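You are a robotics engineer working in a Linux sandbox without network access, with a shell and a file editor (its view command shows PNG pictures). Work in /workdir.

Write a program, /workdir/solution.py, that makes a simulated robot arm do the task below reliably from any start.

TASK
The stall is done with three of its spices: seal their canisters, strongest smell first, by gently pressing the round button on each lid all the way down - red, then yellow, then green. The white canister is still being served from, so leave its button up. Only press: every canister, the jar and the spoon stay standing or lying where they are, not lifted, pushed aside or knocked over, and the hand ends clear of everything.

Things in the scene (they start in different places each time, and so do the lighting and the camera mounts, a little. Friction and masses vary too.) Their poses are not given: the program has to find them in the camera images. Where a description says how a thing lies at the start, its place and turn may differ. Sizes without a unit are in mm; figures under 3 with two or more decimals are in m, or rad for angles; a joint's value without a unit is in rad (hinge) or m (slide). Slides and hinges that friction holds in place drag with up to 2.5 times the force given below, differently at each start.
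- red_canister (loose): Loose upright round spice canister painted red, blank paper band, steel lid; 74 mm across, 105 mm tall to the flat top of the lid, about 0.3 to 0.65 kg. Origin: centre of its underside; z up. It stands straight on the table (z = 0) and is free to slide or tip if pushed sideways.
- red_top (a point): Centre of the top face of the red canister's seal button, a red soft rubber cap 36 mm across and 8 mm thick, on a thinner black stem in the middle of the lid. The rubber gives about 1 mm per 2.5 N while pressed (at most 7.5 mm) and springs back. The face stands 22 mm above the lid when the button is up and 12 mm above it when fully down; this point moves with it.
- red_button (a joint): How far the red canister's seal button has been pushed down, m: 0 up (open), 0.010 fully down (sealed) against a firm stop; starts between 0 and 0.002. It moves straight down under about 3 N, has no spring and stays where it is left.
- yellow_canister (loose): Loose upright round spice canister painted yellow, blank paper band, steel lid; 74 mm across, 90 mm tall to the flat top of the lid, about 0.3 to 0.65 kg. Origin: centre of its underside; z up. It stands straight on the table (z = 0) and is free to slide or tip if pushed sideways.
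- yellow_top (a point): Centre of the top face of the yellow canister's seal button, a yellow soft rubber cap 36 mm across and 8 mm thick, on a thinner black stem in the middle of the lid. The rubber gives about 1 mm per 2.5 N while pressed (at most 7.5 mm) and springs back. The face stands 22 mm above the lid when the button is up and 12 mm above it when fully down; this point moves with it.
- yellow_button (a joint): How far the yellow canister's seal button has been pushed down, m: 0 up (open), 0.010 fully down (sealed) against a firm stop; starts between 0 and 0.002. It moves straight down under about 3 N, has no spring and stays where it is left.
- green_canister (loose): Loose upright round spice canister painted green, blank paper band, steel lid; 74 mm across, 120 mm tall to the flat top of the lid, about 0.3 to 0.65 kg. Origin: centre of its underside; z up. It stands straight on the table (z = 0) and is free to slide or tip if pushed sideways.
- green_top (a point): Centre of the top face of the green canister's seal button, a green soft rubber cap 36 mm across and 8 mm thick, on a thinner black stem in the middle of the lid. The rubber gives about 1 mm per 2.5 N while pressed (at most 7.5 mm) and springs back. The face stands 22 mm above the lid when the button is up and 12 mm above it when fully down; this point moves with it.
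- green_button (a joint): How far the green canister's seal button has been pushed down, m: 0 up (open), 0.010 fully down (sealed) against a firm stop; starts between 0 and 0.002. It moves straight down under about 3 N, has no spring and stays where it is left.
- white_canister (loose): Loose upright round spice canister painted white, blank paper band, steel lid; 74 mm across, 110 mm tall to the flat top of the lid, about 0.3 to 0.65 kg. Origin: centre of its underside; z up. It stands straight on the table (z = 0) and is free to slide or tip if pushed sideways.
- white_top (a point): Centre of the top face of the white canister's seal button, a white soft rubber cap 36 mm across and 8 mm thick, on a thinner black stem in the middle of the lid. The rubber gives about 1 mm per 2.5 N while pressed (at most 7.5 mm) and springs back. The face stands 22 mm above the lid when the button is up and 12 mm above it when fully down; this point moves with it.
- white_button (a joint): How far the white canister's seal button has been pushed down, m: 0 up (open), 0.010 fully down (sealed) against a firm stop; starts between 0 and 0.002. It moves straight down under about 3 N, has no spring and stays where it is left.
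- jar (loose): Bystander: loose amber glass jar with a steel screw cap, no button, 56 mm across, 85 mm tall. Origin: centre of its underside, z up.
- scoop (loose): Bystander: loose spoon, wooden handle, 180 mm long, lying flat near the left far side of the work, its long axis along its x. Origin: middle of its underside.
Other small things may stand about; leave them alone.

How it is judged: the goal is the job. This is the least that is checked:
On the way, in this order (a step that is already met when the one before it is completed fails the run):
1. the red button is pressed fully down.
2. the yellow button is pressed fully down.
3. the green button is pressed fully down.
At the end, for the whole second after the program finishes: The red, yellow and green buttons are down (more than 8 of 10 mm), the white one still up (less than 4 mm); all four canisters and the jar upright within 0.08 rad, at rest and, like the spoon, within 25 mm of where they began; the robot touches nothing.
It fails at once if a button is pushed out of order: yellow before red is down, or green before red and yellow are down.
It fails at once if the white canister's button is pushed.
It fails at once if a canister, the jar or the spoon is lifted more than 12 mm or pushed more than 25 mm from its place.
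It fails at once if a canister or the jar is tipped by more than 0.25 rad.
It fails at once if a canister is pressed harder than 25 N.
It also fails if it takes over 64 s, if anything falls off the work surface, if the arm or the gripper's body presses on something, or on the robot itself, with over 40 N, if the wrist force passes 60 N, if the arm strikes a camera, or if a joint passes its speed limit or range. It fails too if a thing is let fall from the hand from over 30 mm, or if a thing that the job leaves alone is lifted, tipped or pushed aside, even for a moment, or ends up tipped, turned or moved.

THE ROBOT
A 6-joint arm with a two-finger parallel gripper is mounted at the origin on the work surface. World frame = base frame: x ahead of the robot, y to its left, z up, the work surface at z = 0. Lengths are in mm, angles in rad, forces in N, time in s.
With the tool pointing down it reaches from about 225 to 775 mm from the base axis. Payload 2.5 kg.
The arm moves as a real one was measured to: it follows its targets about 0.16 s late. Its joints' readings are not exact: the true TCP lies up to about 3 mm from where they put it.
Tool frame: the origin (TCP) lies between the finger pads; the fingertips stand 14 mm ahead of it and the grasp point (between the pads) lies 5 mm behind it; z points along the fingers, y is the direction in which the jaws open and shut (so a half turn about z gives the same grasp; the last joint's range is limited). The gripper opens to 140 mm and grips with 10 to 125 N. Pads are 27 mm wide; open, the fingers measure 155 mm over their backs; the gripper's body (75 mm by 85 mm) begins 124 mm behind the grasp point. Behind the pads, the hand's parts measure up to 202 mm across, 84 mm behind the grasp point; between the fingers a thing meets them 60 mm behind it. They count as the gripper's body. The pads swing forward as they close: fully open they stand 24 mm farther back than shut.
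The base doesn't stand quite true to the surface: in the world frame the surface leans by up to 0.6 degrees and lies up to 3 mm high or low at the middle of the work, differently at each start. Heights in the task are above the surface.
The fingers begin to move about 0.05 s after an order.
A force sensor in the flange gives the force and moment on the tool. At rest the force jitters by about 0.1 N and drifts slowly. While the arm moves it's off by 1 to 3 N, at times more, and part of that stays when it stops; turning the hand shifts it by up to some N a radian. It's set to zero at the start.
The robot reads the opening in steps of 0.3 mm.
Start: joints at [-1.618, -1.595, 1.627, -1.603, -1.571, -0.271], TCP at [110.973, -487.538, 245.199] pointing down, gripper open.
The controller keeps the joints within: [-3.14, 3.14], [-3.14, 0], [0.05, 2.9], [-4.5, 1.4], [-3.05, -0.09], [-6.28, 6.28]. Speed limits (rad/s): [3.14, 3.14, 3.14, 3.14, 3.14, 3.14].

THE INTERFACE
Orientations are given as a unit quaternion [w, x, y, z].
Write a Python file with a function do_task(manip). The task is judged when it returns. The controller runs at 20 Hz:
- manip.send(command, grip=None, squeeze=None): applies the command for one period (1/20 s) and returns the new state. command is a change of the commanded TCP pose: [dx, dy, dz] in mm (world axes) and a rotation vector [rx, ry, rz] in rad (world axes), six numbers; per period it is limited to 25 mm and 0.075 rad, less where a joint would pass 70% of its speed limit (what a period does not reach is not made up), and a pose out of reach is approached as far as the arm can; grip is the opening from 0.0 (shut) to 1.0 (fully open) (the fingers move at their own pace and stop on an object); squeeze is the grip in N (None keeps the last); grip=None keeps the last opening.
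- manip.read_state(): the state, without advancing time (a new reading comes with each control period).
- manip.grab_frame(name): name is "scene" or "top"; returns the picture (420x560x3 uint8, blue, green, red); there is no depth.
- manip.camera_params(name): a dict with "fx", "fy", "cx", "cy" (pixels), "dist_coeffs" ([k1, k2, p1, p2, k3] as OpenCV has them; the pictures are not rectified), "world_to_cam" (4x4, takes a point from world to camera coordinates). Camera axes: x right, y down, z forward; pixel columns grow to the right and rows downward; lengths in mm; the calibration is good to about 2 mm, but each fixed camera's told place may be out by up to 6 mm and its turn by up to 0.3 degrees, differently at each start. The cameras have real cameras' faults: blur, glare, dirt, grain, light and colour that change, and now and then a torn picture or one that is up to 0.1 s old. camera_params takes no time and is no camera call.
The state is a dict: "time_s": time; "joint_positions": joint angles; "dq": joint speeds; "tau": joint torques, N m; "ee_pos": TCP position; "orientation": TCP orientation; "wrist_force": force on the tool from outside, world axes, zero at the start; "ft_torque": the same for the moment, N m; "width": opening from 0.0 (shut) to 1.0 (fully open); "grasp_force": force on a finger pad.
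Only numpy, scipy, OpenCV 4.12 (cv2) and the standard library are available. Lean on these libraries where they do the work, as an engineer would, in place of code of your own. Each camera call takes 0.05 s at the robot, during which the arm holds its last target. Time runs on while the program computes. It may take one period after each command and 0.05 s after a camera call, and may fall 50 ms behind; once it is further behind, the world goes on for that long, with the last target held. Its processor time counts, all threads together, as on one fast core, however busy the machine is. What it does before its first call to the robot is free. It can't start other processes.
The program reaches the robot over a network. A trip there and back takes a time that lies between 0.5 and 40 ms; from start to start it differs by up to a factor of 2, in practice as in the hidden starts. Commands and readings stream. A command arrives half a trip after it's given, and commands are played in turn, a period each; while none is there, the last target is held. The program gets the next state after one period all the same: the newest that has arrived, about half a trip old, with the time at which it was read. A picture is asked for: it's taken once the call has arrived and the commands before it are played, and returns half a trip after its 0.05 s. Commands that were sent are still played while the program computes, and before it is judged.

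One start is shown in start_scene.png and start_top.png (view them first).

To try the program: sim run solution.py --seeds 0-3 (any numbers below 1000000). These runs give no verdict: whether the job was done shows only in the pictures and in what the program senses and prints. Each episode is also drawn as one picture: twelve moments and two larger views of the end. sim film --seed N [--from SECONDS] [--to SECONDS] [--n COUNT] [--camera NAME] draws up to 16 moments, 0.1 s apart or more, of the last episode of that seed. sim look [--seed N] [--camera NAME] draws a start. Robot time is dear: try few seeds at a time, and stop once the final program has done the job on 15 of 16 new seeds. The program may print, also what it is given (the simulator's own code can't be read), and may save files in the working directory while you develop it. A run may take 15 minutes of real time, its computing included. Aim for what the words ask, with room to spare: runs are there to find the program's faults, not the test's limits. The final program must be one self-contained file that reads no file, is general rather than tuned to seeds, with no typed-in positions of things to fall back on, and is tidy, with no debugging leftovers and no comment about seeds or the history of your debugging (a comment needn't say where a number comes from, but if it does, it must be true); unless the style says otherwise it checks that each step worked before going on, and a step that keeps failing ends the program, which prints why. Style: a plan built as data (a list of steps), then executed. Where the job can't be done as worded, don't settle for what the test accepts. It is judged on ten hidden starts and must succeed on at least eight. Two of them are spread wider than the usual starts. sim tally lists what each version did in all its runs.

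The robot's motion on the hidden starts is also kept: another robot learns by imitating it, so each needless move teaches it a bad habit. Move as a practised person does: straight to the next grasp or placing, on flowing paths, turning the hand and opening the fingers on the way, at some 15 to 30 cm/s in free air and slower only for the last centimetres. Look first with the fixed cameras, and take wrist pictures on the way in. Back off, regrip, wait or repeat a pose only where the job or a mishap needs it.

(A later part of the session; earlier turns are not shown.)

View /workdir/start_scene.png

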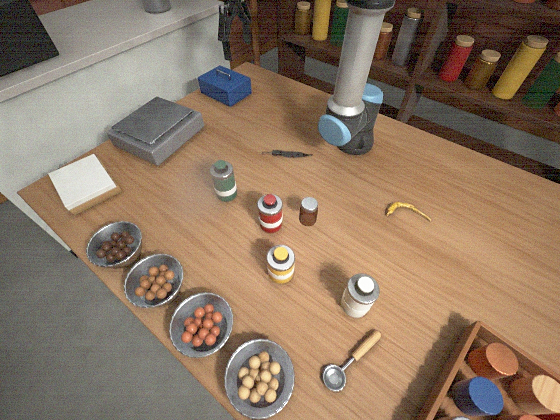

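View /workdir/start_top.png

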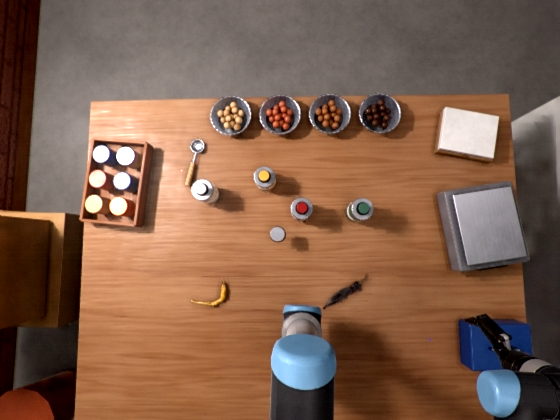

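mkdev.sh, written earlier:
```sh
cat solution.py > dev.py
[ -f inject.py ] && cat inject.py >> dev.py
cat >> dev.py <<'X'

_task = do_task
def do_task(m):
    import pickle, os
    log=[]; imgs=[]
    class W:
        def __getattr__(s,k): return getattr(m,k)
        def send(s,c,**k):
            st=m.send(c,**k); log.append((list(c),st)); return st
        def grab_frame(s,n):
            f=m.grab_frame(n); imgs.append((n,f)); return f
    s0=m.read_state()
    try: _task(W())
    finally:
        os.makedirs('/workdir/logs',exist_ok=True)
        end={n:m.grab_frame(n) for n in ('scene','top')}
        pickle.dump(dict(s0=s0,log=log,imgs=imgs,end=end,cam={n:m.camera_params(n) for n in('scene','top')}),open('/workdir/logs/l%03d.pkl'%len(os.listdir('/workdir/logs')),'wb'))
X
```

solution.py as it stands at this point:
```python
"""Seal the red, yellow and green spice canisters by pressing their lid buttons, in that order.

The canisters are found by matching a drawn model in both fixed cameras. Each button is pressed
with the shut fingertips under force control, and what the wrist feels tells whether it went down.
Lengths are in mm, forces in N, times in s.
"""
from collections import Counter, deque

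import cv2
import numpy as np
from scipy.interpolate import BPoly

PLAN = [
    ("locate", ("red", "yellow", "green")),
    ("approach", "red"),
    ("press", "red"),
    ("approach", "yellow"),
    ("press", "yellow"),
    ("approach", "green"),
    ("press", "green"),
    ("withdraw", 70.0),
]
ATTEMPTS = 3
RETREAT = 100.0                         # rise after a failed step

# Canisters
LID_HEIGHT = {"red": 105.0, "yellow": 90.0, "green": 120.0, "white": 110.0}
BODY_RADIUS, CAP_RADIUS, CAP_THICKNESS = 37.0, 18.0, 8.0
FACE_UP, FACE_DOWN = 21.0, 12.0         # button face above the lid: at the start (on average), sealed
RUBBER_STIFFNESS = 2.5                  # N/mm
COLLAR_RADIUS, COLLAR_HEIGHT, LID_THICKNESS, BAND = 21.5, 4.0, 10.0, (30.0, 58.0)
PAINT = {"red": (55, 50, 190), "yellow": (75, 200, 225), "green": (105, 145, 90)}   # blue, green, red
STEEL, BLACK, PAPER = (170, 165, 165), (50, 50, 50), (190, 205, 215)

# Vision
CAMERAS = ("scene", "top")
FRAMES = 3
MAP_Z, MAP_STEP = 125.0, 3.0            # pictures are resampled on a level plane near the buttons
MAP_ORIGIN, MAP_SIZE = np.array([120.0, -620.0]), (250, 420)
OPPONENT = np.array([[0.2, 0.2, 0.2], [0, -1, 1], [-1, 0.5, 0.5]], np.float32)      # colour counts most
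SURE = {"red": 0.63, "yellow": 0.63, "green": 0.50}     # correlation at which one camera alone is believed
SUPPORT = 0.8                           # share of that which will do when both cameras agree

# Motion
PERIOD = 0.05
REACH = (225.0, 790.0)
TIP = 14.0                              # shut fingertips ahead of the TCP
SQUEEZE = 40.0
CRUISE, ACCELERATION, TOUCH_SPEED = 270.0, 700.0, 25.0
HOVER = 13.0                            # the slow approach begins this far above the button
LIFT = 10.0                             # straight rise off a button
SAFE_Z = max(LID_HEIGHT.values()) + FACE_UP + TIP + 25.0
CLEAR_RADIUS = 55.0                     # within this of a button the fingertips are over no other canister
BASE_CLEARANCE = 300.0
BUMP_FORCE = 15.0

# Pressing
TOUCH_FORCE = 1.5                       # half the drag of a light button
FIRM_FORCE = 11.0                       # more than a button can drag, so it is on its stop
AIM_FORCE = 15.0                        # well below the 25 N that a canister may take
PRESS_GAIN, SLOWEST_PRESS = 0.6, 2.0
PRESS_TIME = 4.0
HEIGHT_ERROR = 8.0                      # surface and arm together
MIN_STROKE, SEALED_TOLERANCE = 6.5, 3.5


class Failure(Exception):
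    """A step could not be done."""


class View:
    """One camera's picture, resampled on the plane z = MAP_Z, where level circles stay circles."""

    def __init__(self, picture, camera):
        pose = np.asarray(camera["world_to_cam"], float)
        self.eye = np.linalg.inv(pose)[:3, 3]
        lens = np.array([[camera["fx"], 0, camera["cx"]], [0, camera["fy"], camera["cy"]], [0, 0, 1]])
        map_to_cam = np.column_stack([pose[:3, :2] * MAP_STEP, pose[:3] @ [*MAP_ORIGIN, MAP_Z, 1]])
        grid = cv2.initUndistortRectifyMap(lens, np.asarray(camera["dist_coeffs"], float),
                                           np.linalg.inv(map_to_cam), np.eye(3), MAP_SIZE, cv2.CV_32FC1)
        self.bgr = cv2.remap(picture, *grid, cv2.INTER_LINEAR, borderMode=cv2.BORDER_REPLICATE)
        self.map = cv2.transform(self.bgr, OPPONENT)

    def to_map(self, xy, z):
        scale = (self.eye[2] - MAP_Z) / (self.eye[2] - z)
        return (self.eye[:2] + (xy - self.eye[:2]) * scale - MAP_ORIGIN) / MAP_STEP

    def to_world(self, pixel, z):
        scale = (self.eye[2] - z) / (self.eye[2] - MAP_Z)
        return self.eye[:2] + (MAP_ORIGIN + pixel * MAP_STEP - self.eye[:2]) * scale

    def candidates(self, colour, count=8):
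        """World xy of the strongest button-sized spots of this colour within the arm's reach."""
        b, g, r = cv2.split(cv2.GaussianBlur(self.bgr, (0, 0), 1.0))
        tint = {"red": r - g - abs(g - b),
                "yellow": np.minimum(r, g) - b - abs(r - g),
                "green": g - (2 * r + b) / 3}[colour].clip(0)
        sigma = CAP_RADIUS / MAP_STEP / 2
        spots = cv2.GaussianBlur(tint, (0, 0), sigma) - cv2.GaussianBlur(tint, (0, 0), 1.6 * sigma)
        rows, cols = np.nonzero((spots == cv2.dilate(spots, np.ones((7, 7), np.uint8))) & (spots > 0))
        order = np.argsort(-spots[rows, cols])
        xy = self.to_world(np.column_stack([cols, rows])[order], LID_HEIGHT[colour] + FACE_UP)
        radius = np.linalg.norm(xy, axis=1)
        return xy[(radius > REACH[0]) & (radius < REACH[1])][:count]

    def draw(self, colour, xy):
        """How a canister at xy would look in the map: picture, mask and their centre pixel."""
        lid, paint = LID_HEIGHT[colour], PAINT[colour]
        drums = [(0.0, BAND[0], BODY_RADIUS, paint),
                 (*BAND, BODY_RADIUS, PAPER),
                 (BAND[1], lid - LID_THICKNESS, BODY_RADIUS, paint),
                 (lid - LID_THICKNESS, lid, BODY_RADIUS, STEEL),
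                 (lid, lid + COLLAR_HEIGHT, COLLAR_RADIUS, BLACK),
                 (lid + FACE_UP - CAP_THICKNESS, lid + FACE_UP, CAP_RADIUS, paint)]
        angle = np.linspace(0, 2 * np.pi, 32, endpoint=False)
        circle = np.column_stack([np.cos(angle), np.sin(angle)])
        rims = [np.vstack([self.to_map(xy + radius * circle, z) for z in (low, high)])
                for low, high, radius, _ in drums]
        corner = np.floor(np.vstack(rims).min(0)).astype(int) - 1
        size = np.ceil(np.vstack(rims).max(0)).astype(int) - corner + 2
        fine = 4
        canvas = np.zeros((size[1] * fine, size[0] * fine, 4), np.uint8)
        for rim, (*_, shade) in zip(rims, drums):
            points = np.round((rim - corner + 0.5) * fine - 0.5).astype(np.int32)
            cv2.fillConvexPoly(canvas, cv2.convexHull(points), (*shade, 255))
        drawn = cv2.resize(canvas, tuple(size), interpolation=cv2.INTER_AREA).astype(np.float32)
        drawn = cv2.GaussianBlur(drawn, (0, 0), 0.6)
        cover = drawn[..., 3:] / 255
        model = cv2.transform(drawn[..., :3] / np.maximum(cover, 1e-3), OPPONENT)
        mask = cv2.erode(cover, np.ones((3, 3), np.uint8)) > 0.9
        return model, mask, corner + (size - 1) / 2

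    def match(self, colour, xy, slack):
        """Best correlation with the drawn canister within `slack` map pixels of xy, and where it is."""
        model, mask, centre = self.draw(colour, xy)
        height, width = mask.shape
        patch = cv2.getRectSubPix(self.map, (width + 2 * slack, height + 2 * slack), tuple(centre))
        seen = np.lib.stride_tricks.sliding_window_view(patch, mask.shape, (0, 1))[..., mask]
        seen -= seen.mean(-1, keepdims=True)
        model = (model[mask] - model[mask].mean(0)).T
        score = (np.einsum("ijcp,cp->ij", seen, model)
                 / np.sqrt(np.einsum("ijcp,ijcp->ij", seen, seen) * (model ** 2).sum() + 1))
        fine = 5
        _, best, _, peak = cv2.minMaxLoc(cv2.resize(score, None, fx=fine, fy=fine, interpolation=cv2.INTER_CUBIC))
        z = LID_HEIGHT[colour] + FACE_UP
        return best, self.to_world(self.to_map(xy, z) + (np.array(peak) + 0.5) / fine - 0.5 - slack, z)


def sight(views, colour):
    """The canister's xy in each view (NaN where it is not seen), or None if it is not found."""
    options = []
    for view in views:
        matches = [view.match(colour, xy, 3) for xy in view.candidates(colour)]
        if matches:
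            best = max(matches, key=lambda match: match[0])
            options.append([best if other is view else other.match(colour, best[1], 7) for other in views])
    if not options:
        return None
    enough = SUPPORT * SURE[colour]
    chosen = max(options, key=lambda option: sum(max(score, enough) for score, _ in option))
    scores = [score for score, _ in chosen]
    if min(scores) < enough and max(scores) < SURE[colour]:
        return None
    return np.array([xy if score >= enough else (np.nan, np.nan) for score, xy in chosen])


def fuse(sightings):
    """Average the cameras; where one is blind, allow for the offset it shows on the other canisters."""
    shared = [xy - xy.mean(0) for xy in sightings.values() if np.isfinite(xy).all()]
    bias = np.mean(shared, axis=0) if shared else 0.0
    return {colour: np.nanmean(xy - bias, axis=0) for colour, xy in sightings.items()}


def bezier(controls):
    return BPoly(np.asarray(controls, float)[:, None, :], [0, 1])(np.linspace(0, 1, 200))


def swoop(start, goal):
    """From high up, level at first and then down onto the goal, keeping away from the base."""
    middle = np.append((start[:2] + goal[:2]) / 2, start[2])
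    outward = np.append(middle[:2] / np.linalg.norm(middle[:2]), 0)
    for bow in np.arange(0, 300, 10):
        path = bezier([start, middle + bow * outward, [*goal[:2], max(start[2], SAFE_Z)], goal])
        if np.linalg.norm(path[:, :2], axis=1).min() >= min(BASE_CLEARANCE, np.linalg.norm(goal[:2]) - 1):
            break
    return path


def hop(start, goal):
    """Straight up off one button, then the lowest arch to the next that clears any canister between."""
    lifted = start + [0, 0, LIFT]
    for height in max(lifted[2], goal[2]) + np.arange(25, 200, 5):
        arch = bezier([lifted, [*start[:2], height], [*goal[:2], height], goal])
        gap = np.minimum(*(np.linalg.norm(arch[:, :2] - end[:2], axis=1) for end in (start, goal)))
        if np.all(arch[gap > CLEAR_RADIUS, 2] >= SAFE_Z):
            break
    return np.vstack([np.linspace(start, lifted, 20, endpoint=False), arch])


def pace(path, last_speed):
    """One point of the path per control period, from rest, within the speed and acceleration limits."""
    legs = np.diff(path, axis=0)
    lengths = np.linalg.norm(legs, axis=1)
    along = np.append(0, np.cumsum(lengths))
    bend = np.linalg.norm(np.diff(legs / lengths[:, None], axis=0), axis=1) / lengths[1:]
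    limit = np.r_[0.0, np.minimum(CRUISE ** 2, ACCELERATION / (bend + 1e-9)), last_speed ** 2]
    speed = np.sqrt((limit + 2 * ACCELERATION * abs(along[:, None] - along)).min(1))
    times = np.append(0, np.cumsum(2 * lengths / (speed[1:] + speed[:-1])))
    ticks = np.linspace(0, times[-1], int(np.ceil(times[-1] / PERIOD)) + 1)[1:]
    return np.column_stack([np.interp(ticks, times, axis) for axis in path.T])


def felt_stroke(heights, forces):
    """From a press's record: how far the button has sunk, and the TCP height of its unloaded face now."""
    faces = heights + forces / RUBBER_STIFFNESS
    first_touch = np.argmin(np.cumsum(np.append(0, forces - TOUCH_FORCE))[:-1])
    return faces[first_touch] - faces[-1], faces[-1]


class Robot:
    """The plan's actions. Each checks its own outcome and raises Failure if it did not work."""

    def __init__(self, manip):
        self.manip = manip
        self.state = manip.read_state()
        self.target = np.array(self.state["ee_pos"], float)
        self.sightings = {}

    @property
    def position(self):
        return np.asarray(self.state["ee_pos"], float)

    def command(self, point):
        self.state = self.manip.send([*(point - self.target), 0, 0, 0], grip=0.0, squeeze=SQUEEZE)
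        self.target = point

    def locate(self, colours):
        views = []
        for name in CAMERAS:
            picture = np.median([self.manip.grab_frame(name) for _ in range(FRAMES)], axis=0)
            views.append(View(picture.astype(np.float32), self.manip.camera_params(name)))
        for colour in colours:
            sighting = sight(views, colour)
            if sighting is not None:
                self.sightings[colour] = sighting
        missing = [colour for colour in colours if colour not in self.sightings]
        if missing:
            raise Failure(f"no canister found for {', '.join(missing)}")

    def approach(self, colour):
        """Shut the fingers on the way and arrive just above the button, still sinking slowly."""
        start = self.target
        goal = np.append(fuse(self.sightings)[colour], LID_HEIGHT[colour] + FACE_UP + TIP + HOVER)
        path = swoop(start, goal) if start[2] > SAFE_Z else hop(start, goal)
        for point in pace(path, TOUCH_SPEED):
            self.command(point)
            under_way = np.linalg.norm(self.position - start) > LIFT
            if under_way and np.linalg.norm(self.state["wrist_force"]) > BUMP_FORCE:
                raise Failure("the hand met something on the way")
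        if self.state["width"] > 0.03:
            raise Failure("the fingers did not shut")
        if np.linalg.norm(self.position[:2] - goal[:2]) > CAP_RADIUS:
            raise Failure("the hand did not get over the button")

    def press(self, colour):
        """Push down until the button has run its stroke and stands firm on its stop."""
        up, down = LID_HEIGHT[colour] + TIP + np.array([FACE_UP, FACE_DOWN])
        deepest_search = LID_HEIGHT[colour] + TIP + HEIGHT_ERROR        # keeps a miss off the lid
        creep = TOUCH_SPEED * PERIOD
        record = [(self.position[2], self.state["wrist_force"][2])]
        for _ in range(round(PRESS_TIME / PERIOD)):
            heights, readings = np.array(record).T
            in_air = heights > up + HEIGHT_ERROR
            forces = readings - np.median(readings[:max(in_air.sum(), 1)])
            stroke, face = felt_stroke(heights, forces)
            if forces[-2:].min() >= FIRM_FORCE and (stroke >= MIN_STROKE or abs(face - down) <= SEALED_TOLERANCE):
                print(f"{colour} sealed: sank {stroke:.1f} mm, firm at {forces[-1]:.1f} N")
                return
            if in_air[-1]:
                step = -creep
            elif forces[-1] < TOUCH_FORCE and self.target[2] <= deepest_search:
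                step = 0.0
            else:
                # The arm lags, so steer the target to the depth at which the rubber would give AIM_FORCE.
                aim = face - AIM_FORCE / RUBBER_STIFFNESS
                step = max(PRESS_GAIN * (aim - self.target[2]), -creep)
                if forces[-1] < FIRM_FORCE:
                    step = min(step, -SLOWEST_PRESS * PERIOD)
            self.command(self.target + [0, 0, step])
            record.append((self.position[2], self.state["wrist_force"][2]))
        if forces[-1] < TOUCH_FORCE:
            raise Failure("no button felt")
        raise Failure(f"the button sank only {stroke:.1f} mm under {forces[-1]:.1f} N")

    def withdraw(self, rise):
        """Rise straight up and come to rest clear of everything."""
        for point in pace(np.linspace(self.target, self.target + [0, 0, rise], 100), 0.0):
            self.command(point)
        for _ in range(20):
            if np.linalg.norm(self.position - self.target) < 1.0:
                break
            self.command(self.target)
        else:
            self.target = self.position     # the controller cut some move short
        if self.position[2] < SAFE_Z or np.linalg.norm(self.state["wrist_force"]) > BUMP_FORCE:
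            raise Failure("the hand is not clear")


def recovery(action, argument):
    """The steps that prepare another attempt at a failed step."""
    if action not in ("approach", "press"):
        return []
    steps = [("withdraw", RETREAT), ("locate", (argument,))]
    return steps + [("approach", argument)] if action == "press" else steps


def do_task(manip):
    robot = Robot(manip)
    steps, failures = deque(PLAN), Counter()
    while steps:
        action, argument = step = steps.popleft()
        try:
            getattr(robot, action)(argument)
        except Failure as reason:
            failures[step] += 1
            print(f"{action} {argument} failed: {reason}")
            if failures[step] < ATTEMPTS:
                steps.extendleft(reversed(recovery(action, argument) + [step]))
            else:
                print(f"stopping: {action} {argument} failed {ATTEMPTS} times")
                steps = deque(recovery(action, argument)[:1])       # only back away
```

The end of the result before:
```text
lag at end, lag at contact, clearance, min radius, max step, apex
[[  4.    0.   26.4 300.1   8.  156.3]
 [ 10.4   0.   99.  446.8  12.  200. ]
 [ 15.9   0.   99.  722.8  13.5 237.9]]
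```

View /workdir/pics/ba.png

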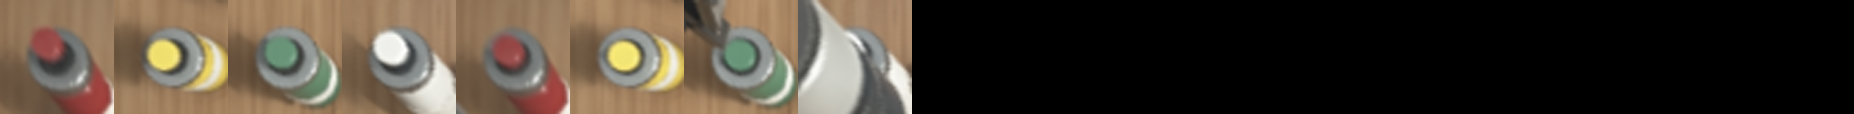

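```bash
cd /workdir; python3 - <<'E'
s=open('solution.py').read()
s=s.replace('''goal[:2]) > CAP_RADIUS:
            raise Failure("the hand did not get over the button")''','''goal[:2]) > BODY_RADIUS:
            raise Failure("the hand did not get over the canister")''')
s=s.replace('''                step = -creep
            elif forces''','''                step = -creep
            elif np.linalg.norm((self.position - self.target)[:2]) > CAP_RADIUS / 2:
                raise Failure("the hand is off the button's centre")
            elif forces''')
s=s.replace('print(f"{colour} sealed: sank {stroke:.1f} mm,','print(f"{colour} sealed: sank {max(stroke, 0):.1f} mm,')
open('solution.py','w').write(s)
E
sim run solution.py --seeds 100-107
```

```text
seed 100: ran (14.9 s)
  peaks (forces smoothed over 0.04 s; joint_speed as a share of its limit): {'wrist_N': 12.5, 'joint_speed': 0.3}
  printed:
    red sealed: sank 9.7 mm, firm at 11.8 N
    yellow sealed: sank 10.0 mm, firm at 11.9 N
    green sealed: sank 8.7 mm, firm at 12.0 N
seed 101: ran (15.36 s)
  peaks (forces smoothed over 0.04 s; joint_speed as a share of its limit): {'wrist_N': 13.37, 'joint_speed': 0.22}
  printed:
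    red sealed: sank 9.0 mm, firm at 12.0 N
    yellow sealed: sank 9.1 mm, firm at 12.5 N
    green sealed: sank 8.5 mm, firm at 11.6 N
seed 102: ran (14.77 s)
  peaks (forces smoothed over 0.04 s; joint_speed as a share of its limit): {'wrist_N': 13.14, 'joint_speed': 0.22}
  printed:
    red sealed: sank 9.8 mm, firm at 12.1 N
    yellow sealed: sank 9.5 mm, firm at 12.6 N
    green sealed: sank 9.0 mm, firm at 12.0 N
seed 103: ran (14.53 s, 0.11 s of it while the program computed)
  peaks (forces smoothed over 0.04 s; joint_speed as a share of its limit): {'wrist_N': 13.58, 'joint_speed': 0.21}
  printed:
    red sealed: sank 9.9 mm, firm at 12.4 N
    yellow sealed: sank 10.2 mm, firm at 12.0 N
    green sealed: sank 10.4 mm, firm at 11.7 N
seed 104: ran (15.99 s, 0.07 s of it while the program computed)
  peaks (forces smoothed over 0.04 s; joint_speed as a share of its limit): {'wrist_N': 12.87, 'joint_speed': 0.21}
  printed:
    red sealed: sank 9.2 mm, firm at 11.7 N
    yellow sealed: sank 8.7 mm, firm at 12.8 N
    green sealed: sank 9.0 mm, firm at 11.7 N
seed 105: ran (12.56 s, 0.05 s of it while the program computed)
  peaks (forces smoothed over 0.04 s; joint_speed as a share of its limit): {'wrist_N': 13.42, 'joint_speed': 0.2}
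  printed:
    red sealed: sank 8.9 mm, firm at 12.4 N
    yellow sealed: sank 9.1 mm, firm at 12.5 N
    green sealed: sank 9.3 mm, firm at 12.4 N
seed 106: ran (15.2 s, 0.05 s of it while the program computed)
  peaks (forces smoothed over 0.04 s; joint_speed as a share of its limit): {'wrist_N': 12.52, 'joint_speed': 0.22}
  printed:
    red sealed: sank 8.6 mm, firm at 12.1 N
    yellow sealed: sank 9.3 mm, firm at 11.6 N
    green sealed: sank 8.1 mm, firm at 11.8 N
seed 107: ran (13.62 s, 0.06 s of it while the program computed)
  peaks (forces smoothed over 0.04 s; joint_speed as a share of its limit): {'wrist_N': 13.49, 'joint_speed': 0.2}
  printed:
    red sealed: sank 9.5 mm, firm at 12.0 N
    yellow sealed: sank 8.7 mm, firm at 12.2 N
    green sealed: sank 9.8 mm, firm at 12.1 N
seed 100 drawn, picture: /workdir/pics/film_45_100.png
seed 101 drawn, picture: /workdir/pics/film_45_101.png
seed 102 drawn, picture: /workdir/pics/film_45_102.png
seed 103 drawn, picture: /workdir/pics/film_45_103.png
seed 104 drawn, picture: /workdir/pics/film_45_104.png
seed 105 drawn, picture: /workdir/pics/film_45_105.png
seed 106 drawn, picture: /workdir/pics/film_45_106.png
seed 107 drawn, picture: /workdir/pics/film_45_107.png
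8 run
```

```bash
cd /workdir; sim run solution.py --seeds 108-115 | grep -v drawn; sim tally; python3 - <<'E'
import cv2,glob,numpy as np
for k,r in enumerate((range(100,108),range(108,116))):
    T=[]
    for s in r:
        im=cv2.imread(glob.glob(f'pics/film_*_{s}.png')[0])
        a=cv2.resize(im[55:190,75:235],(480,405),interpolation=cv2.INTER_CUBIC); b=cv2.resize(im[675+110:675+380,750:1070],(480,405),interpolation=cv2.INTER_CUBIC)
        cv2.putText(a,str(s),(5,25),0,.8,(0,255,255),2);T.append(np.hstack([a,b]))
    cv2.imwrite(f'pics/end{k}.png',np.vstack([np.hstack(T[i:i+2]) for i in range(0,8,2)]))
E
```

View /workdir/pics/end0.png

View /workdir/pics/end1.png

```text
seed 108: ran (12.94 s, 0.05 s of it while the program computed)
  peaks (forces smoothed over 0.04 s; joint_speed as a share of its limit): {'wrist_N': 13.94, 'joint_speed': 0.22}
  printed:
    red sealed: sank 9.3 mm, firm at 12.6 N
    yellow sealed: sank 8.1 mm, firm at 12.1 N
    green sealed: sank 8.9 mm, firm at 12.3 N
seed 109: ran (14.92 s, 0.06 s of it while the program computed)
  peaks (forces smoothed over 0.04 s; joint_speed as a share of its limit): {'wrist_N': 12.54, 'joint_speed': 0.29}
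  printed:
    red sealed: sank 9.4 mm, firm at 12.6 N
    yellow sealed: sank 8.3 mm, firm at 12.4 N
    green sealed: sank 8.6 mm, firm at 11.7 N
seed 110: ran (14.73 s, 0.06 s of it while the program computed)
  peaks (forces smoothed over 0.04 s; joint_speed as a share of its limit): {'wrist_N': 13.18, 'joint_speed': 0.24}
  printed:
    red sealed: sank 8.9 mm, firm at 11.7 N
    yellow sealed: sank 8.9 mm, firm at 12.3 N
    green sealed: sank 8.3 mm, firm at 12.1 N
seed 111: ran (11.94 s, 0.06 s of it while the program computed)
  peaks (forces smoothed over 0.04 s; joint_speed as a share of its limit): {'wrist_N': 12.6, 'joint_speed': 0.17}
  printed:
    red sealed: sank 10.1 mm, firm at 11.3 N
    yellow sealed: sank 9.9 mm, firm at 12.0 N
    green sealed: sank 9.0 mm, firm at 12.4 N
seed 112: ran (15.87 s, 0.07 s of it while the program computed)
  peaks (forces smoothed over 0.04 s; joint_speed as a share of its limit): {'wrist_N': 12.83, 'joint_speed': 0.22}
  printed:
    red sealed: sank 9.2 mm, firm at 11.6 N
    yellow sealed: sank 9.4 mm, firm at 12.1 N
    green sealed: sank 9.2 mm, firm at 11.5 N
seed 113: ran (11.96 s, 0.06 s of it while the program computed)
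  peaks (forces smoothed over 0.04 s; joint_speed as a share of its limit): {'wrist_N': 13.59, 'joint_speed': 0.19}
  printed:
    red sealed: sank 9.1 mm, firm at 12.5 N
    yellow sealed: sank 8.1 mm, firm at 12.6 N
    green sealed: sank 8.3 mm, firm at 12.5 N
seed 114: ran (13.42 s, 0.05 s of it while the program computed)
  peaks (forces smoothed over 0.04 s; joint_speed as a share of its limit): {'wrist_N': 13.02, 'joint_speed': 0.19}
  printed:
    red sealed: sank 8.9 mm, firm at 11.3 N
    yellow sealed: sank 10.2 mm, firm at 11.7 N
    green sealed: sank 10.3 mm, firm at 12.2 N
seed 115: ran (15.1 s, 0.05 s of it while the program computed)
  peaks (forces smoothed over 0.04 s; joint_speed as a share of its limit): {'wrist_N': 12.57, 'joint_speed': 0.23}
  printed:
    red sealed: sank 9.4 mm, firm at 11.7 N
    yellow sealed: sank 9.9 mm, firm at 11.9 N
    green sealed: sank 8.3 mm, firm at 11.8 N
8 run
version 1, grab.py: 2 runs, on seeds 0-1; peak wrist force 0 N, highest fall 0 mm, largest shift of a thing to be left alone 0 mm
version 2, grab.py: 26 runs, on seeds 2-27; peak wrist force 0 N, highest fall 0 mm, largest shift of a thing to be left alone 0 mm
version 3, dev.py: 2 runs, on seeds 0-1; peak wrist force 13 N, highest fall 0 mm, largest shift of a thing to be left alone 0 mm
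version 4, dev.py: 4 runs, on seeds 2-5; peak wrist force 14 N, highest fall 0 mm, largest shift of a thing to be left alone 0 mm
version 5, dev.py: 1 runs, on seeds 6; peak wrist force 13 N, highest fall 0 mm, largest shift of a thing to be left alone 0 mm
version 6, dev.py: 1 runs, on seeds 0; peak wrist force 13 N, highest fall 0 mm, largest shift of a thing to be left alone 0 mm
version 7, dev.py: 1 runs, on seeds 1; peak wrist force 13 N, highest fall 0 mm, largest shift of a thing to be left alone 0 mm
version 8, solution.py as it stands: 16 runs, on seeds 100-115; peak wrist force 14 N, highest fall 0 mm, largest shift of a thing to be left alone 0 mm
```

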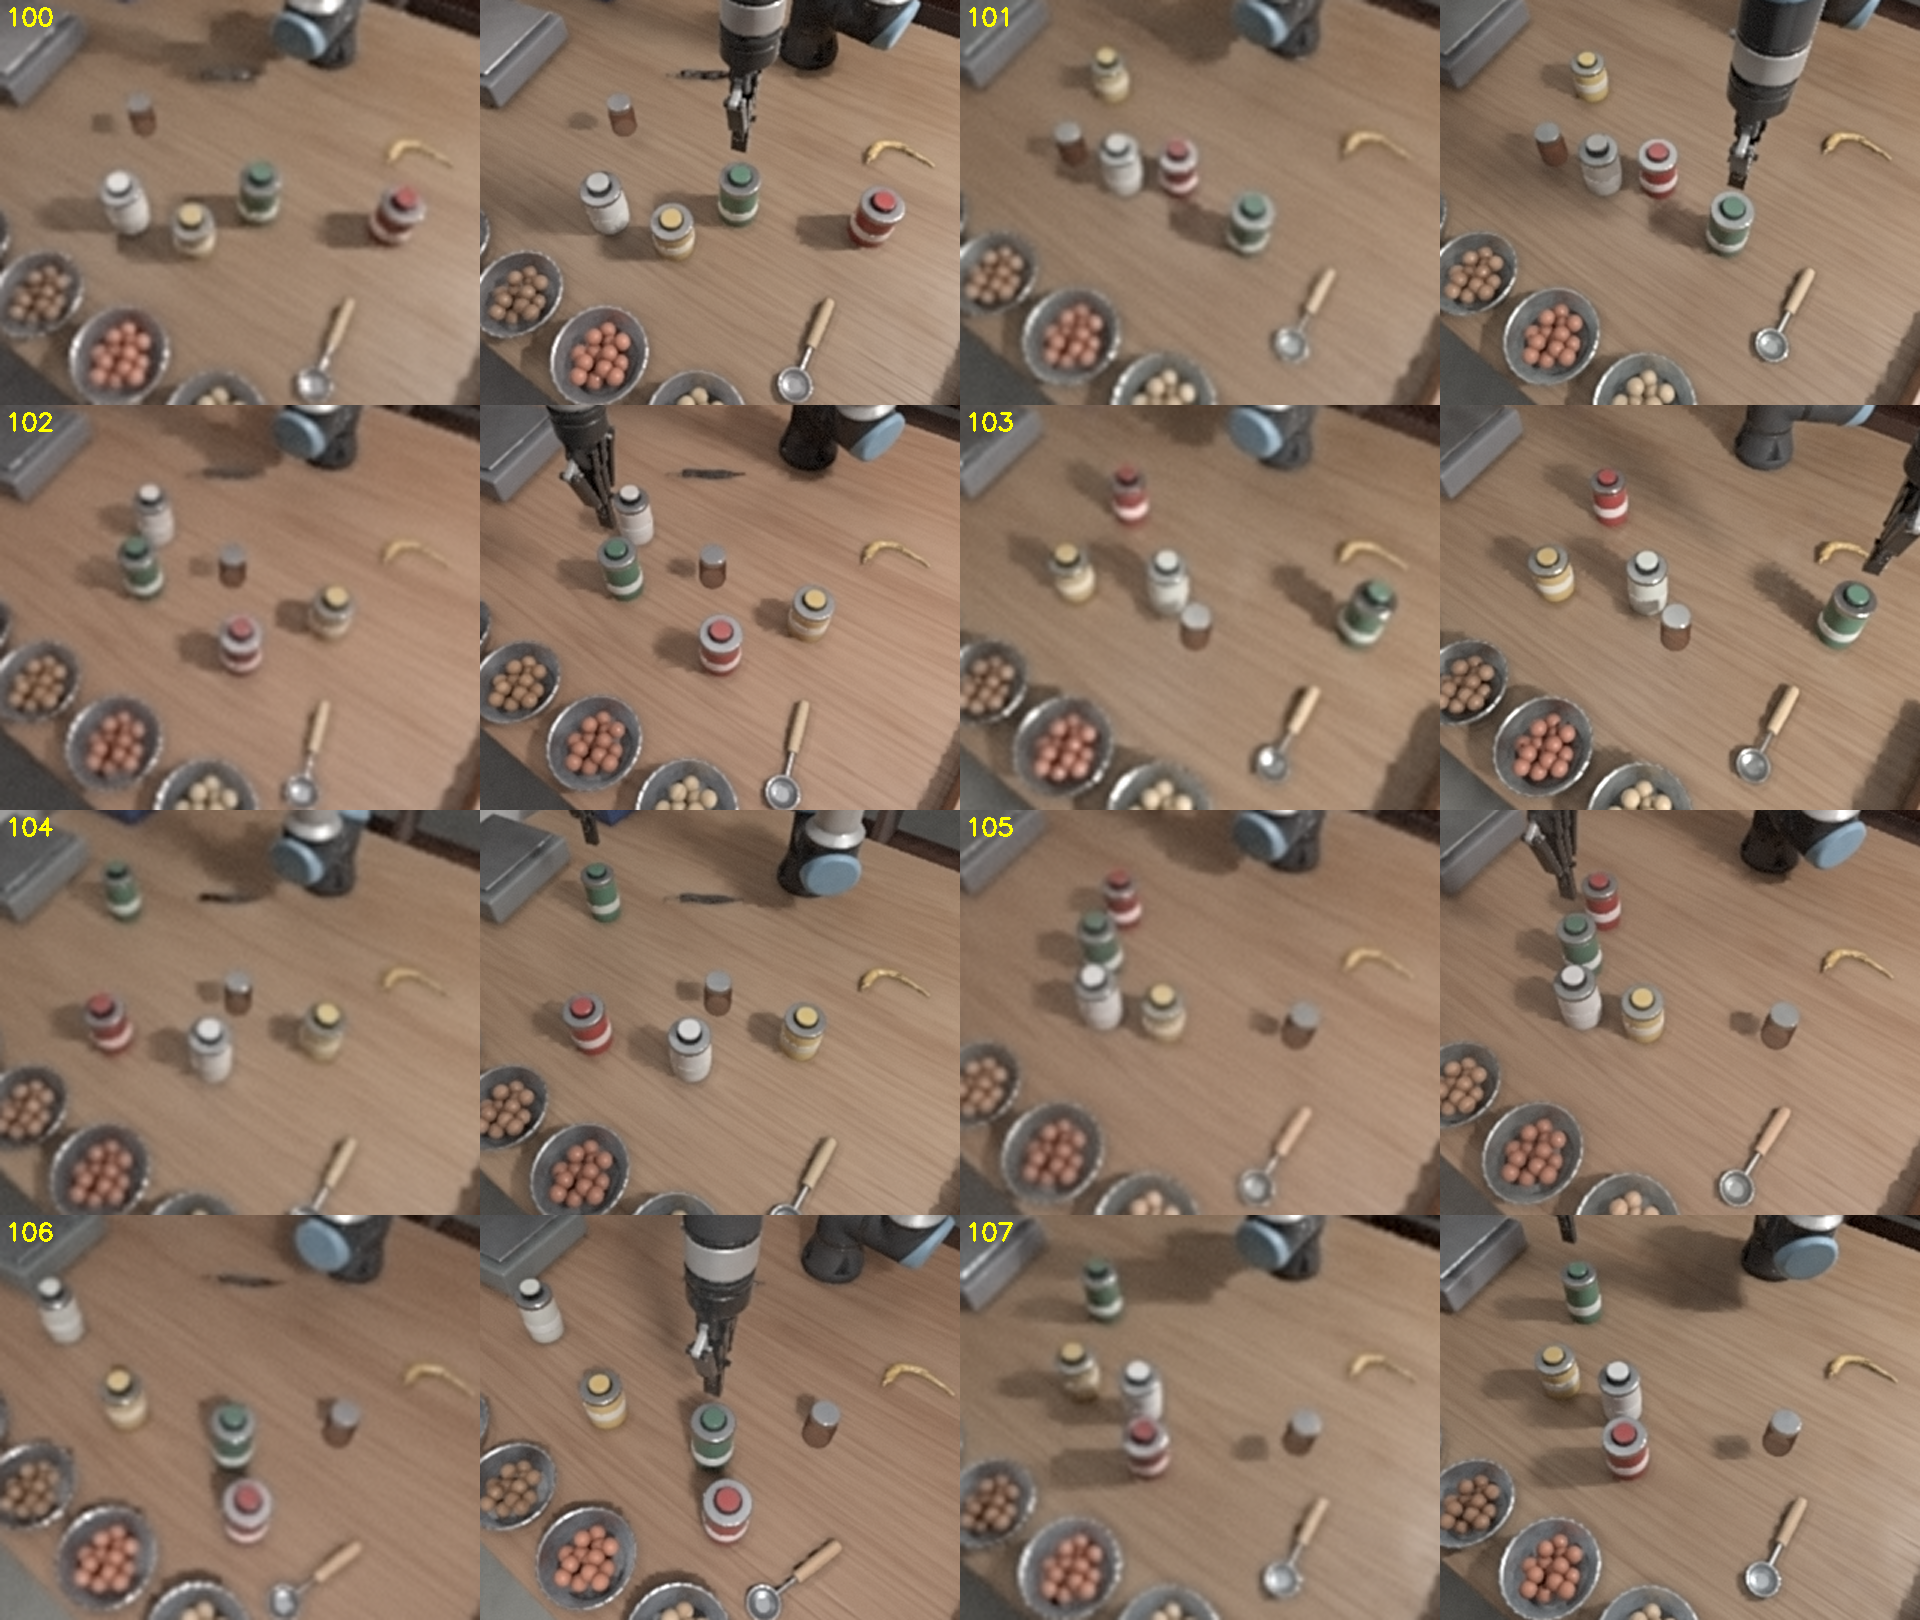

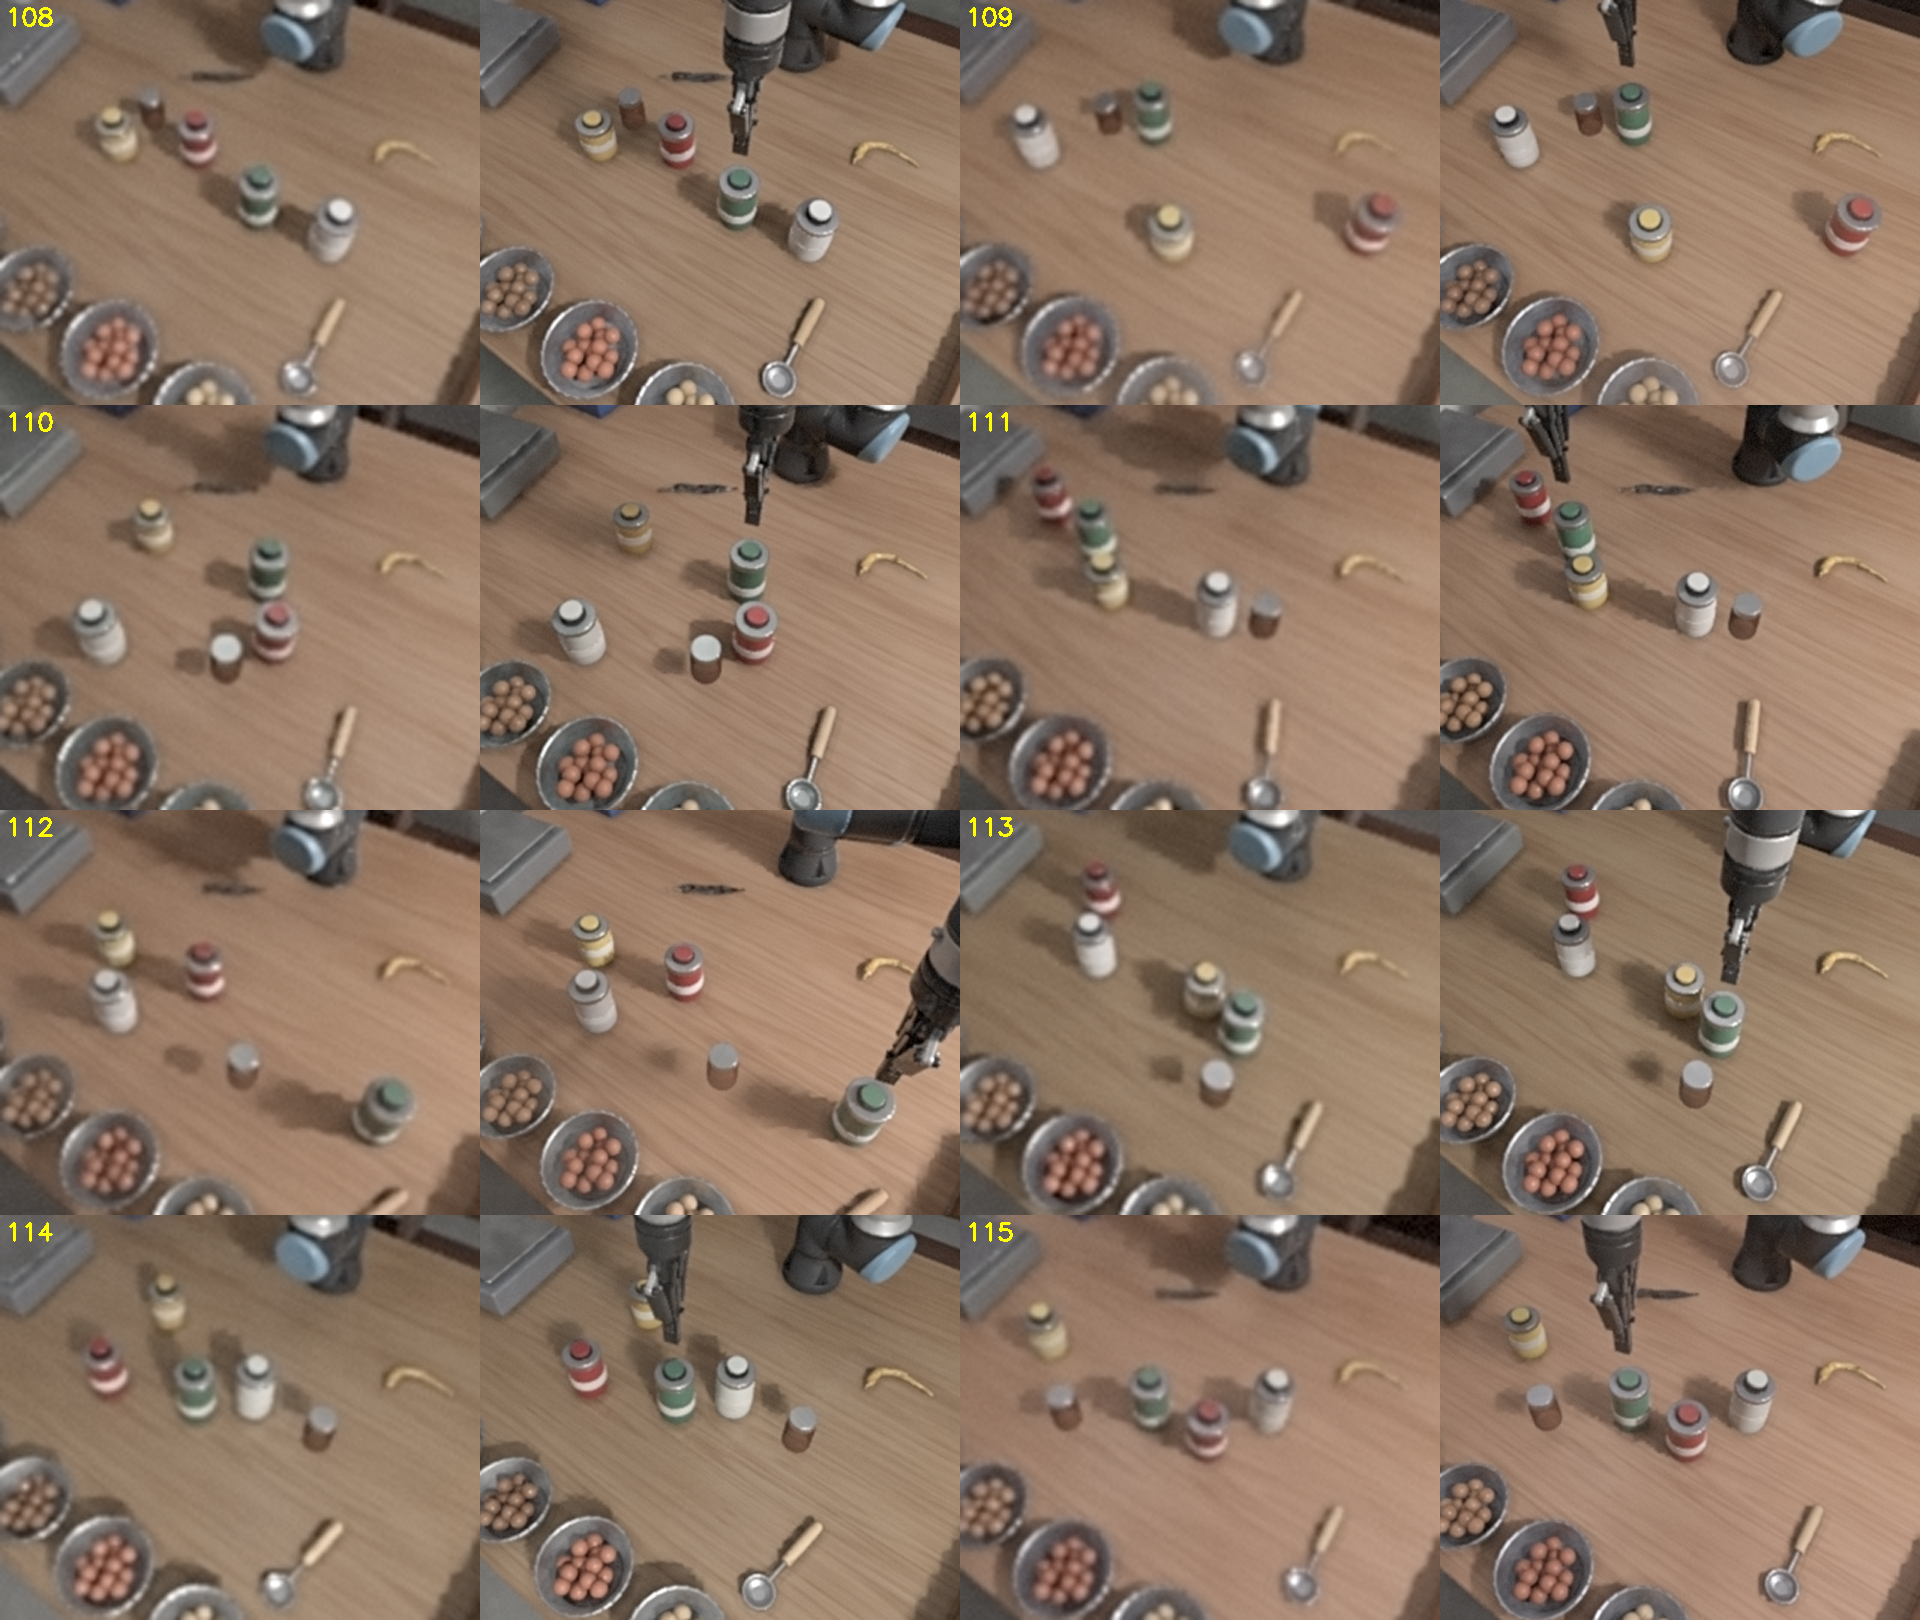

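```bash
cd /workdir; mkdir -p dev; mv grab.py view.py v2.py v3.py v4.py per.py fit.py vis.py t?.py head.py lg.py chk.py dev.py mkdev.sh data logs dev/; rm -rf __pycache__; sed -n '1,/^class Robot/p' solution.py; sim tally | tail -1
```

```text
"""Seal the red, yellow and green spice canisters by pressing their lid buttons, in that order.

The canisters are found by matching a drawn model in both fixed cameras. Each button is pressed
with the shut fingertips under force control, and what the wrist feels tells whether it went down.
Lengths are in mm, forces in N, times in s.
"""
from collections import Counter, deque

import cv2
import numpy as np
from scipy.interpolate import BPoly

PLAN = [
    ("locate", ("red", "yellow", "green")),
    ("approach", "red"),
    ("press", "red"),
    ("approach", "yellow"),
    ("press", "yellow"),
    ("approach", "green"),
    ("press", "green"),
    ("withdraw", 70.0),
]
ATTEMPTS = 3
RETREAT = 100.0                         # rise after a failed step

# Canisters
LID_HEIGHT = {"red": 105.0, "yellow": 90.0, "green": 120.0, "white": 110.0}
BODY_RADIUS, CAP_RADIUS, CAP_THICKNESS = 37.0, 18.0, 8.0
FACE_UP, FACE_DOWN = 21.0, 12.0         # button face above the lid: at the start (on average), sealed
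RUBBER_STIFFNESS = 2.5                  # N/mm
COLLAR_RADIUS, COLLAR_HEIGHT, LID_THICKNESS, BAND = 21.5, 4.0, 10.0, (30.0, 58.0)
PAINT = {"red": (55, 50, 190), "yellow": (75, 200, 225), "green": (105, 145, 90)}   # blue, green, red
STEEL, BLACK, PAPER = (170, 165, 165), (50, 50, 50), (190, 205, 215)

# Vision
CAMERAS = ("scene", "top")
FRAMES = 3
MAP_Z, MAP_STEP = 125.0, 3.0            # pictures are resampled on a level plane near the buttons
MAP_ORIGIN, MAP_SIZE = np.array([120.0, -620.0]), (250, 420)
OPPONENT = np.array([[0.2, 0.2, 0.2], [0, -1, 1], [-1, 0.5, 0.5]], np.float32)      # colour counts most
SURE = {"red": 0.63, "yellow": 0.63, "green": 0.50}     # correlation at which one camera alone is believed
SUPPORT = 0.8                           # share of that which will do when both cameras agree

# Motion
PERIOD = 0.05
REACH = (225.0, 790.0)
TIP = 14.0                              # shut fingertips ahead of the TCP
SQUEEZE = 40.0
CRUISE, ACCELERATION, TOUCH_SPEED = 270.0, 700.0, 25.0
HOVER = 13.0                            # the slow approach begins this far above the button
LIFT = 10.0                             # straight rise off a button
SAFE_Z = max(LID_HEIGHT.values()) + FACE_UP + TIP + 25.0
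CLEAR_RADIUS = 55.0                     # within this of a button the fingertips are over no other canister
BASE_CLEARANCE = 300.0
BUMP_FORCE = 15.0

# Pressing
TOUCH_FORCE = 1.5                       # half the drag of a light button
FIRM_FORCE = 11.0                       # more than a button can drag, so it is on its stop
AIM_FORCE = 15.0                        # well below the 25 N that a canister may take
PRESS_GAIN, SLOWEST_PRESS = 0.6, 2.0
PRESS_TIME = 4.0
HEIGHT_ERROR = 8.0                      # surface and arm together
MIN_STROKE, SEALED_TOLERANCE = 6.5, 3.5


class Failure(Exception):
    """A step could not be done."""


class View:
    """One camera's picture, resampled on the plane z = MAP_Z, where level circles stay circles."""

    def __init__(self, picture, camera):
        pose = np.asarray(camera["world_to_cam"], float)
        self.eye = np.linalg.inv(pose)[:3, 3]
        lens = np.array([[camera["fx"], 0, camera["cx"]], [0, camera["fy"], camera["cy"]], [0, 0, 1]])
        map_to_cam = np.column_stack([pose[:3, :2] * MAP_STEP, pose[:3] @ [*MAP_ORIGIN, MAP_Z, 1]])
        grid = cv2.initUndistortRectifyMap(lens, np.asarray(camera["dist_coeffs"], float),
                                           np.linalg.inv(map_to_cam), np.eye(3), MAP_SIZE, cv2.CV_32FC1)
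        self.bgr = cv2.remap(picture, *grid, cv2.INTER_LINEAR, borderMode=cv2.BORDER_REPLICATE)
        self.map = cv2.transform(self.bgr, OPPONENT)

    def to_map(self, xy, z):
        scale = (self.eye[2] - MAP_Z) / (self.eye[2] - z)
        return (self.eye[:2] + (xy - self.eye[:2]) * scale - MAP_ORIGIN) / MAP_STEP

    def to_world(self, pixel, z):
        scale = (self.eye[2] - z) / (self.eye[2] - MAP_Z)
        return self.eye[:2] + (MAP_ORIGIN + pixel * MAP_STEP - self.eye[:2]) * scale

    def candidates(self, colour, count=8):
        """World xy of the strongest button-sized spots of this colour within the arm's reach."""
        b, g, r = cv2.split(cv2.GaussianBlur(self.bgr, (0, 0), 1.0))
        tint = {"red": r - g - abs(g - b),
                "yellow": np.minimum(r, g) - b - abs(r - g),
                "green": g - (2 * r + b) / 3}[colour].clip(0)
        sigma = CAP_RADIUS / MAP_STEP / 2
        spots = cv2.GaussianBlur(tint, (0, 0), sigma) - cv2.GaussianBlur(tint, (0, 0), 1.6 * sigma)
        rows, cols = np.nonzero((spots == cv2.dilate(spots, np.ones((7, 7), np.uint8))) & (spots > 0))
        order = np.argsort(-spots[rows, cols])
        xy = self.to_world(np.column_stack([cols, rows])[order], LID_HEIGHT[colour] + FACE_UP)
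        radius = np.linalg.norm(xy, axis=1)
        return xy[(radius > REACH[0]) & (radius < REACH[1])][:count]

    def draw(self, colour, xy):
        """How a canister at xy would look in the map: picture, mask and their centre pixel."""
        lid, paint = LID_HEIGHT[colour], PAINT[colour]
        drums = [(0.0, BAND[0], BODY_RADIUS, paint),
                 (*BAND, BODY_RADIUS, PAPER),
                 (BAND[1], lid - LID_THICKNESS, BODY_RADIUS, paint),
                 (lid - LID_THICKNESS, lid, BODY_RADIUS, STEEL),
                 (lid, lid + COLLAR_HEIGHT, COLLAR_RADIUS, BLACK),
                 (lid + FACE_UP - CAP_THICKNESS, lid + FACE_UP, CAP_RADIUS, paint)]
        angle = np.linspace(0, 2 * np.pi, 32, endpoint=False)
        circle = np.column_stack([np.cos(angle), np.sin(angle)])
        rims = [np.vstack([self.to_map(xy + radius * circle, z) for z in (low, high)])
                for low, high, radius, _ in drums]
        corner = np.floor(np.vstack(rims).min(0)).astype(int) - 1
        size = np.ceil(np.vstack(rims).max(0)).astype(int) - corner + 2
        fine = 4
        canvas = np.zeros((size[1] * fine, size[0] * fine, 4), np.uint8)
        for rim, (*_, shade) in zip(rims, drums):
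            points = np.round((rim - corner + 0.5) * fine - 0.5).astype(np.int32)
            cv2.fillConvexPoly(canvas, cv2.convexHull(points), (*shade, 255))
        drawn = cv2.resize(canvas, tuple(size), interpolation=cv2.INTER_AREA).astype(np.float32)
        drawn = cv2.GaussianBlur(drawn, (0, 0), 0.6)
        cover = drawn[..., 3:] / 255
        model = cv2.transform(drawn[..., :3] / np.maximum(cover, 1e-3), OPPONENT)
        mask = cv2.erode(cover, np.ones((3, 3), np.uint8)) > 0.9
        return model, mask, corner + (size - 1) / 2

    def match(self, colour, xy, slack):
        """Best correlation with the drawn canister within `slack` map pixels of xy, and where it is."""
        model, mask, centre = self.draw(colour, xy)
        height, width = mask.shape
        patch = cv2.getRectSubPix(self.map, (width + 2 * slack, height + 2 * slack), tuple(centre))
        seen = np.lib.stride_tricks.sliding_window_view(patch, mask.shape, (0, 1))[..., mask]
        seen -= seen.mean(-1, keepdims=True)
        model = (model[mask] - model[mask].mean(0)).T
        score = (np.einsum("ijcp,cp->ij", seen, model)
                 / np.sqrt(np.einsum("ijcp,ijcp->ij", seen, seen) * (model ** 2).sum() + 1))
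        fine = 5
        _, best, _, peak = cv2.minMaxLoc(cv2.resize(score, None, fx=fine, fy=fine, interpolation=cv2.INTER_CUBIC))
        z = LID_HEIGHT[colour] + FACE_UP
        return best, self.to_world(self.to_map(xy, z) + (np.array(peak) + 0.5) / fine - 0.5 - slack, z)


def sight(views, colour):
    """The canister's xy in each view (NaN where it is not seen), or None if it is not found."""
    options = []
    for view in views:
        matches = [view.match(colour, xy, 3) for xy in view.candidates(colour)]
        if matches:
            best = max(matches, key=lambda match: match[0])
            options.append([best if other is view else other.match(colour, best[1], 7) for other in views])
    if not options:
        return None
    enough = SUPPORT * SURE[colour]
    chosen = max(options, key=lambda option: sum(max(score, enough) for score, _ in option))
    scores = [score for score, _ in chosen]
    if min(scores) < enough and max(scores) < SURE[colour]:
        return None
    return np.array([xy if score >= enough else (np.nan, np.nan) for score, xy in chosen])


def fuse(sightings):
    """Average the cameras; where one is blind, allow for the offset it shows on the other canisters."""
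    shared = [xy - xy.mean(0) for xy in sightings.values() if np.isfinite(xy).all()]
    bias = np.mean(shared, axis=0) if shared else 0.0
    return {colour: np.nanmean(xy - bias, axis=0) for colour, xy in sightings.items()}


def bezier(controls):
    return BPoly(np.asarray(controls, float)[:, None, :], [0, 1])(np.linspace(0, 1, 200))


def swoop(start, goal):
    """From high up, level at first and then down onto the goal, keeping away from the base."""
    middle = np.append((start[:2] + goal[:2]) / 2, start[2])
    outward = np.append(middle[:2] / np.linalg.norm(middle[:2]), 0)
    for bow in np.arange(0, 300, 10):
        path = bezier([start, middle + bow * outward, [*goal[:2], max(start[2], SAFE_Z)], goal])
        if np.linalg.norm(path[:, :2], axis=1).min() >= min(BASE_CLEARANCE, np.linalg.norm(goal[:2]) - 1):
            break
    return path


def hop(start, goal):
    """Straight up off one button, then the lowest arch to the next that clears any canister between."""
    lifted = start + [0, 0, LIFT]
    for height in max(lifted[2], goal[2]) + np.arange(25, 200, 5):
        arch = bezier([lifted, [*start[:2], height], [*goal[:2], height], goal])
        gap = np.minimum(*(np.linalg.norm(arch[:, :2] - end[:2], axis=1) for end in (start, goal)))
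        if np.all(arch[gap > CLEAR_RADIUS, 2] >= SAFE_Z):
            break
    return np.vstack([np.linspace(start, lifted, 20, endpoint=False), arch])


def pace(path, last_speed):
    """One point of the path per control period, from rest, within the speed and acceleration limits."""
    legs = np.diff(path, axis=0)
    lengths = np.linalg.norm(legs, axis=1)
    along = np.append(0, np.cumsum(lengths))
    bend = np.linalg.norm(np.diff(legs / lengths[:, None], axis=0), axis=1) / lengths[1:]
    limit = np.r_[0.0, np.minimum(CRUISE ** 2, ACCELERATION / (bend + 1e-9)), last_speed ** 2]
    speed = np.sqrt((limit + 2 * ACCELERATION * abs(along[:, None] - along)).min(1))
    times = np.append(0, np.cumsum(2 * lengths / (speed[1:] + speed[:-1])))
    ticks = np.linspace(0, times[-1], int(np.ceil(times[-1] / PERIOD)) + 1)[1:]
    return np.column_stack([np.interp(ticks, times, axis) for axis in path.T])


def felt_stroke(heights, forces):
    """From a press's record: how far the button has sunk, and the TCP height of its unloaded face now."""
    faces = heights + forces / RUBBER_STIFFNESS
    first_touch = np.argmin(np.cumsum(np.append(0, forces - TOUCH_FORCE))[:-1])
    return faces[first_touch] - faces[-1], faces[-1]


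class Robot:
version 8, solution.py as it stands: 16 runs, on seeds 100-115; peak wrist force 14 N, highest fall 0 mm, largest shift of a thing to be left alone 0 mm
```

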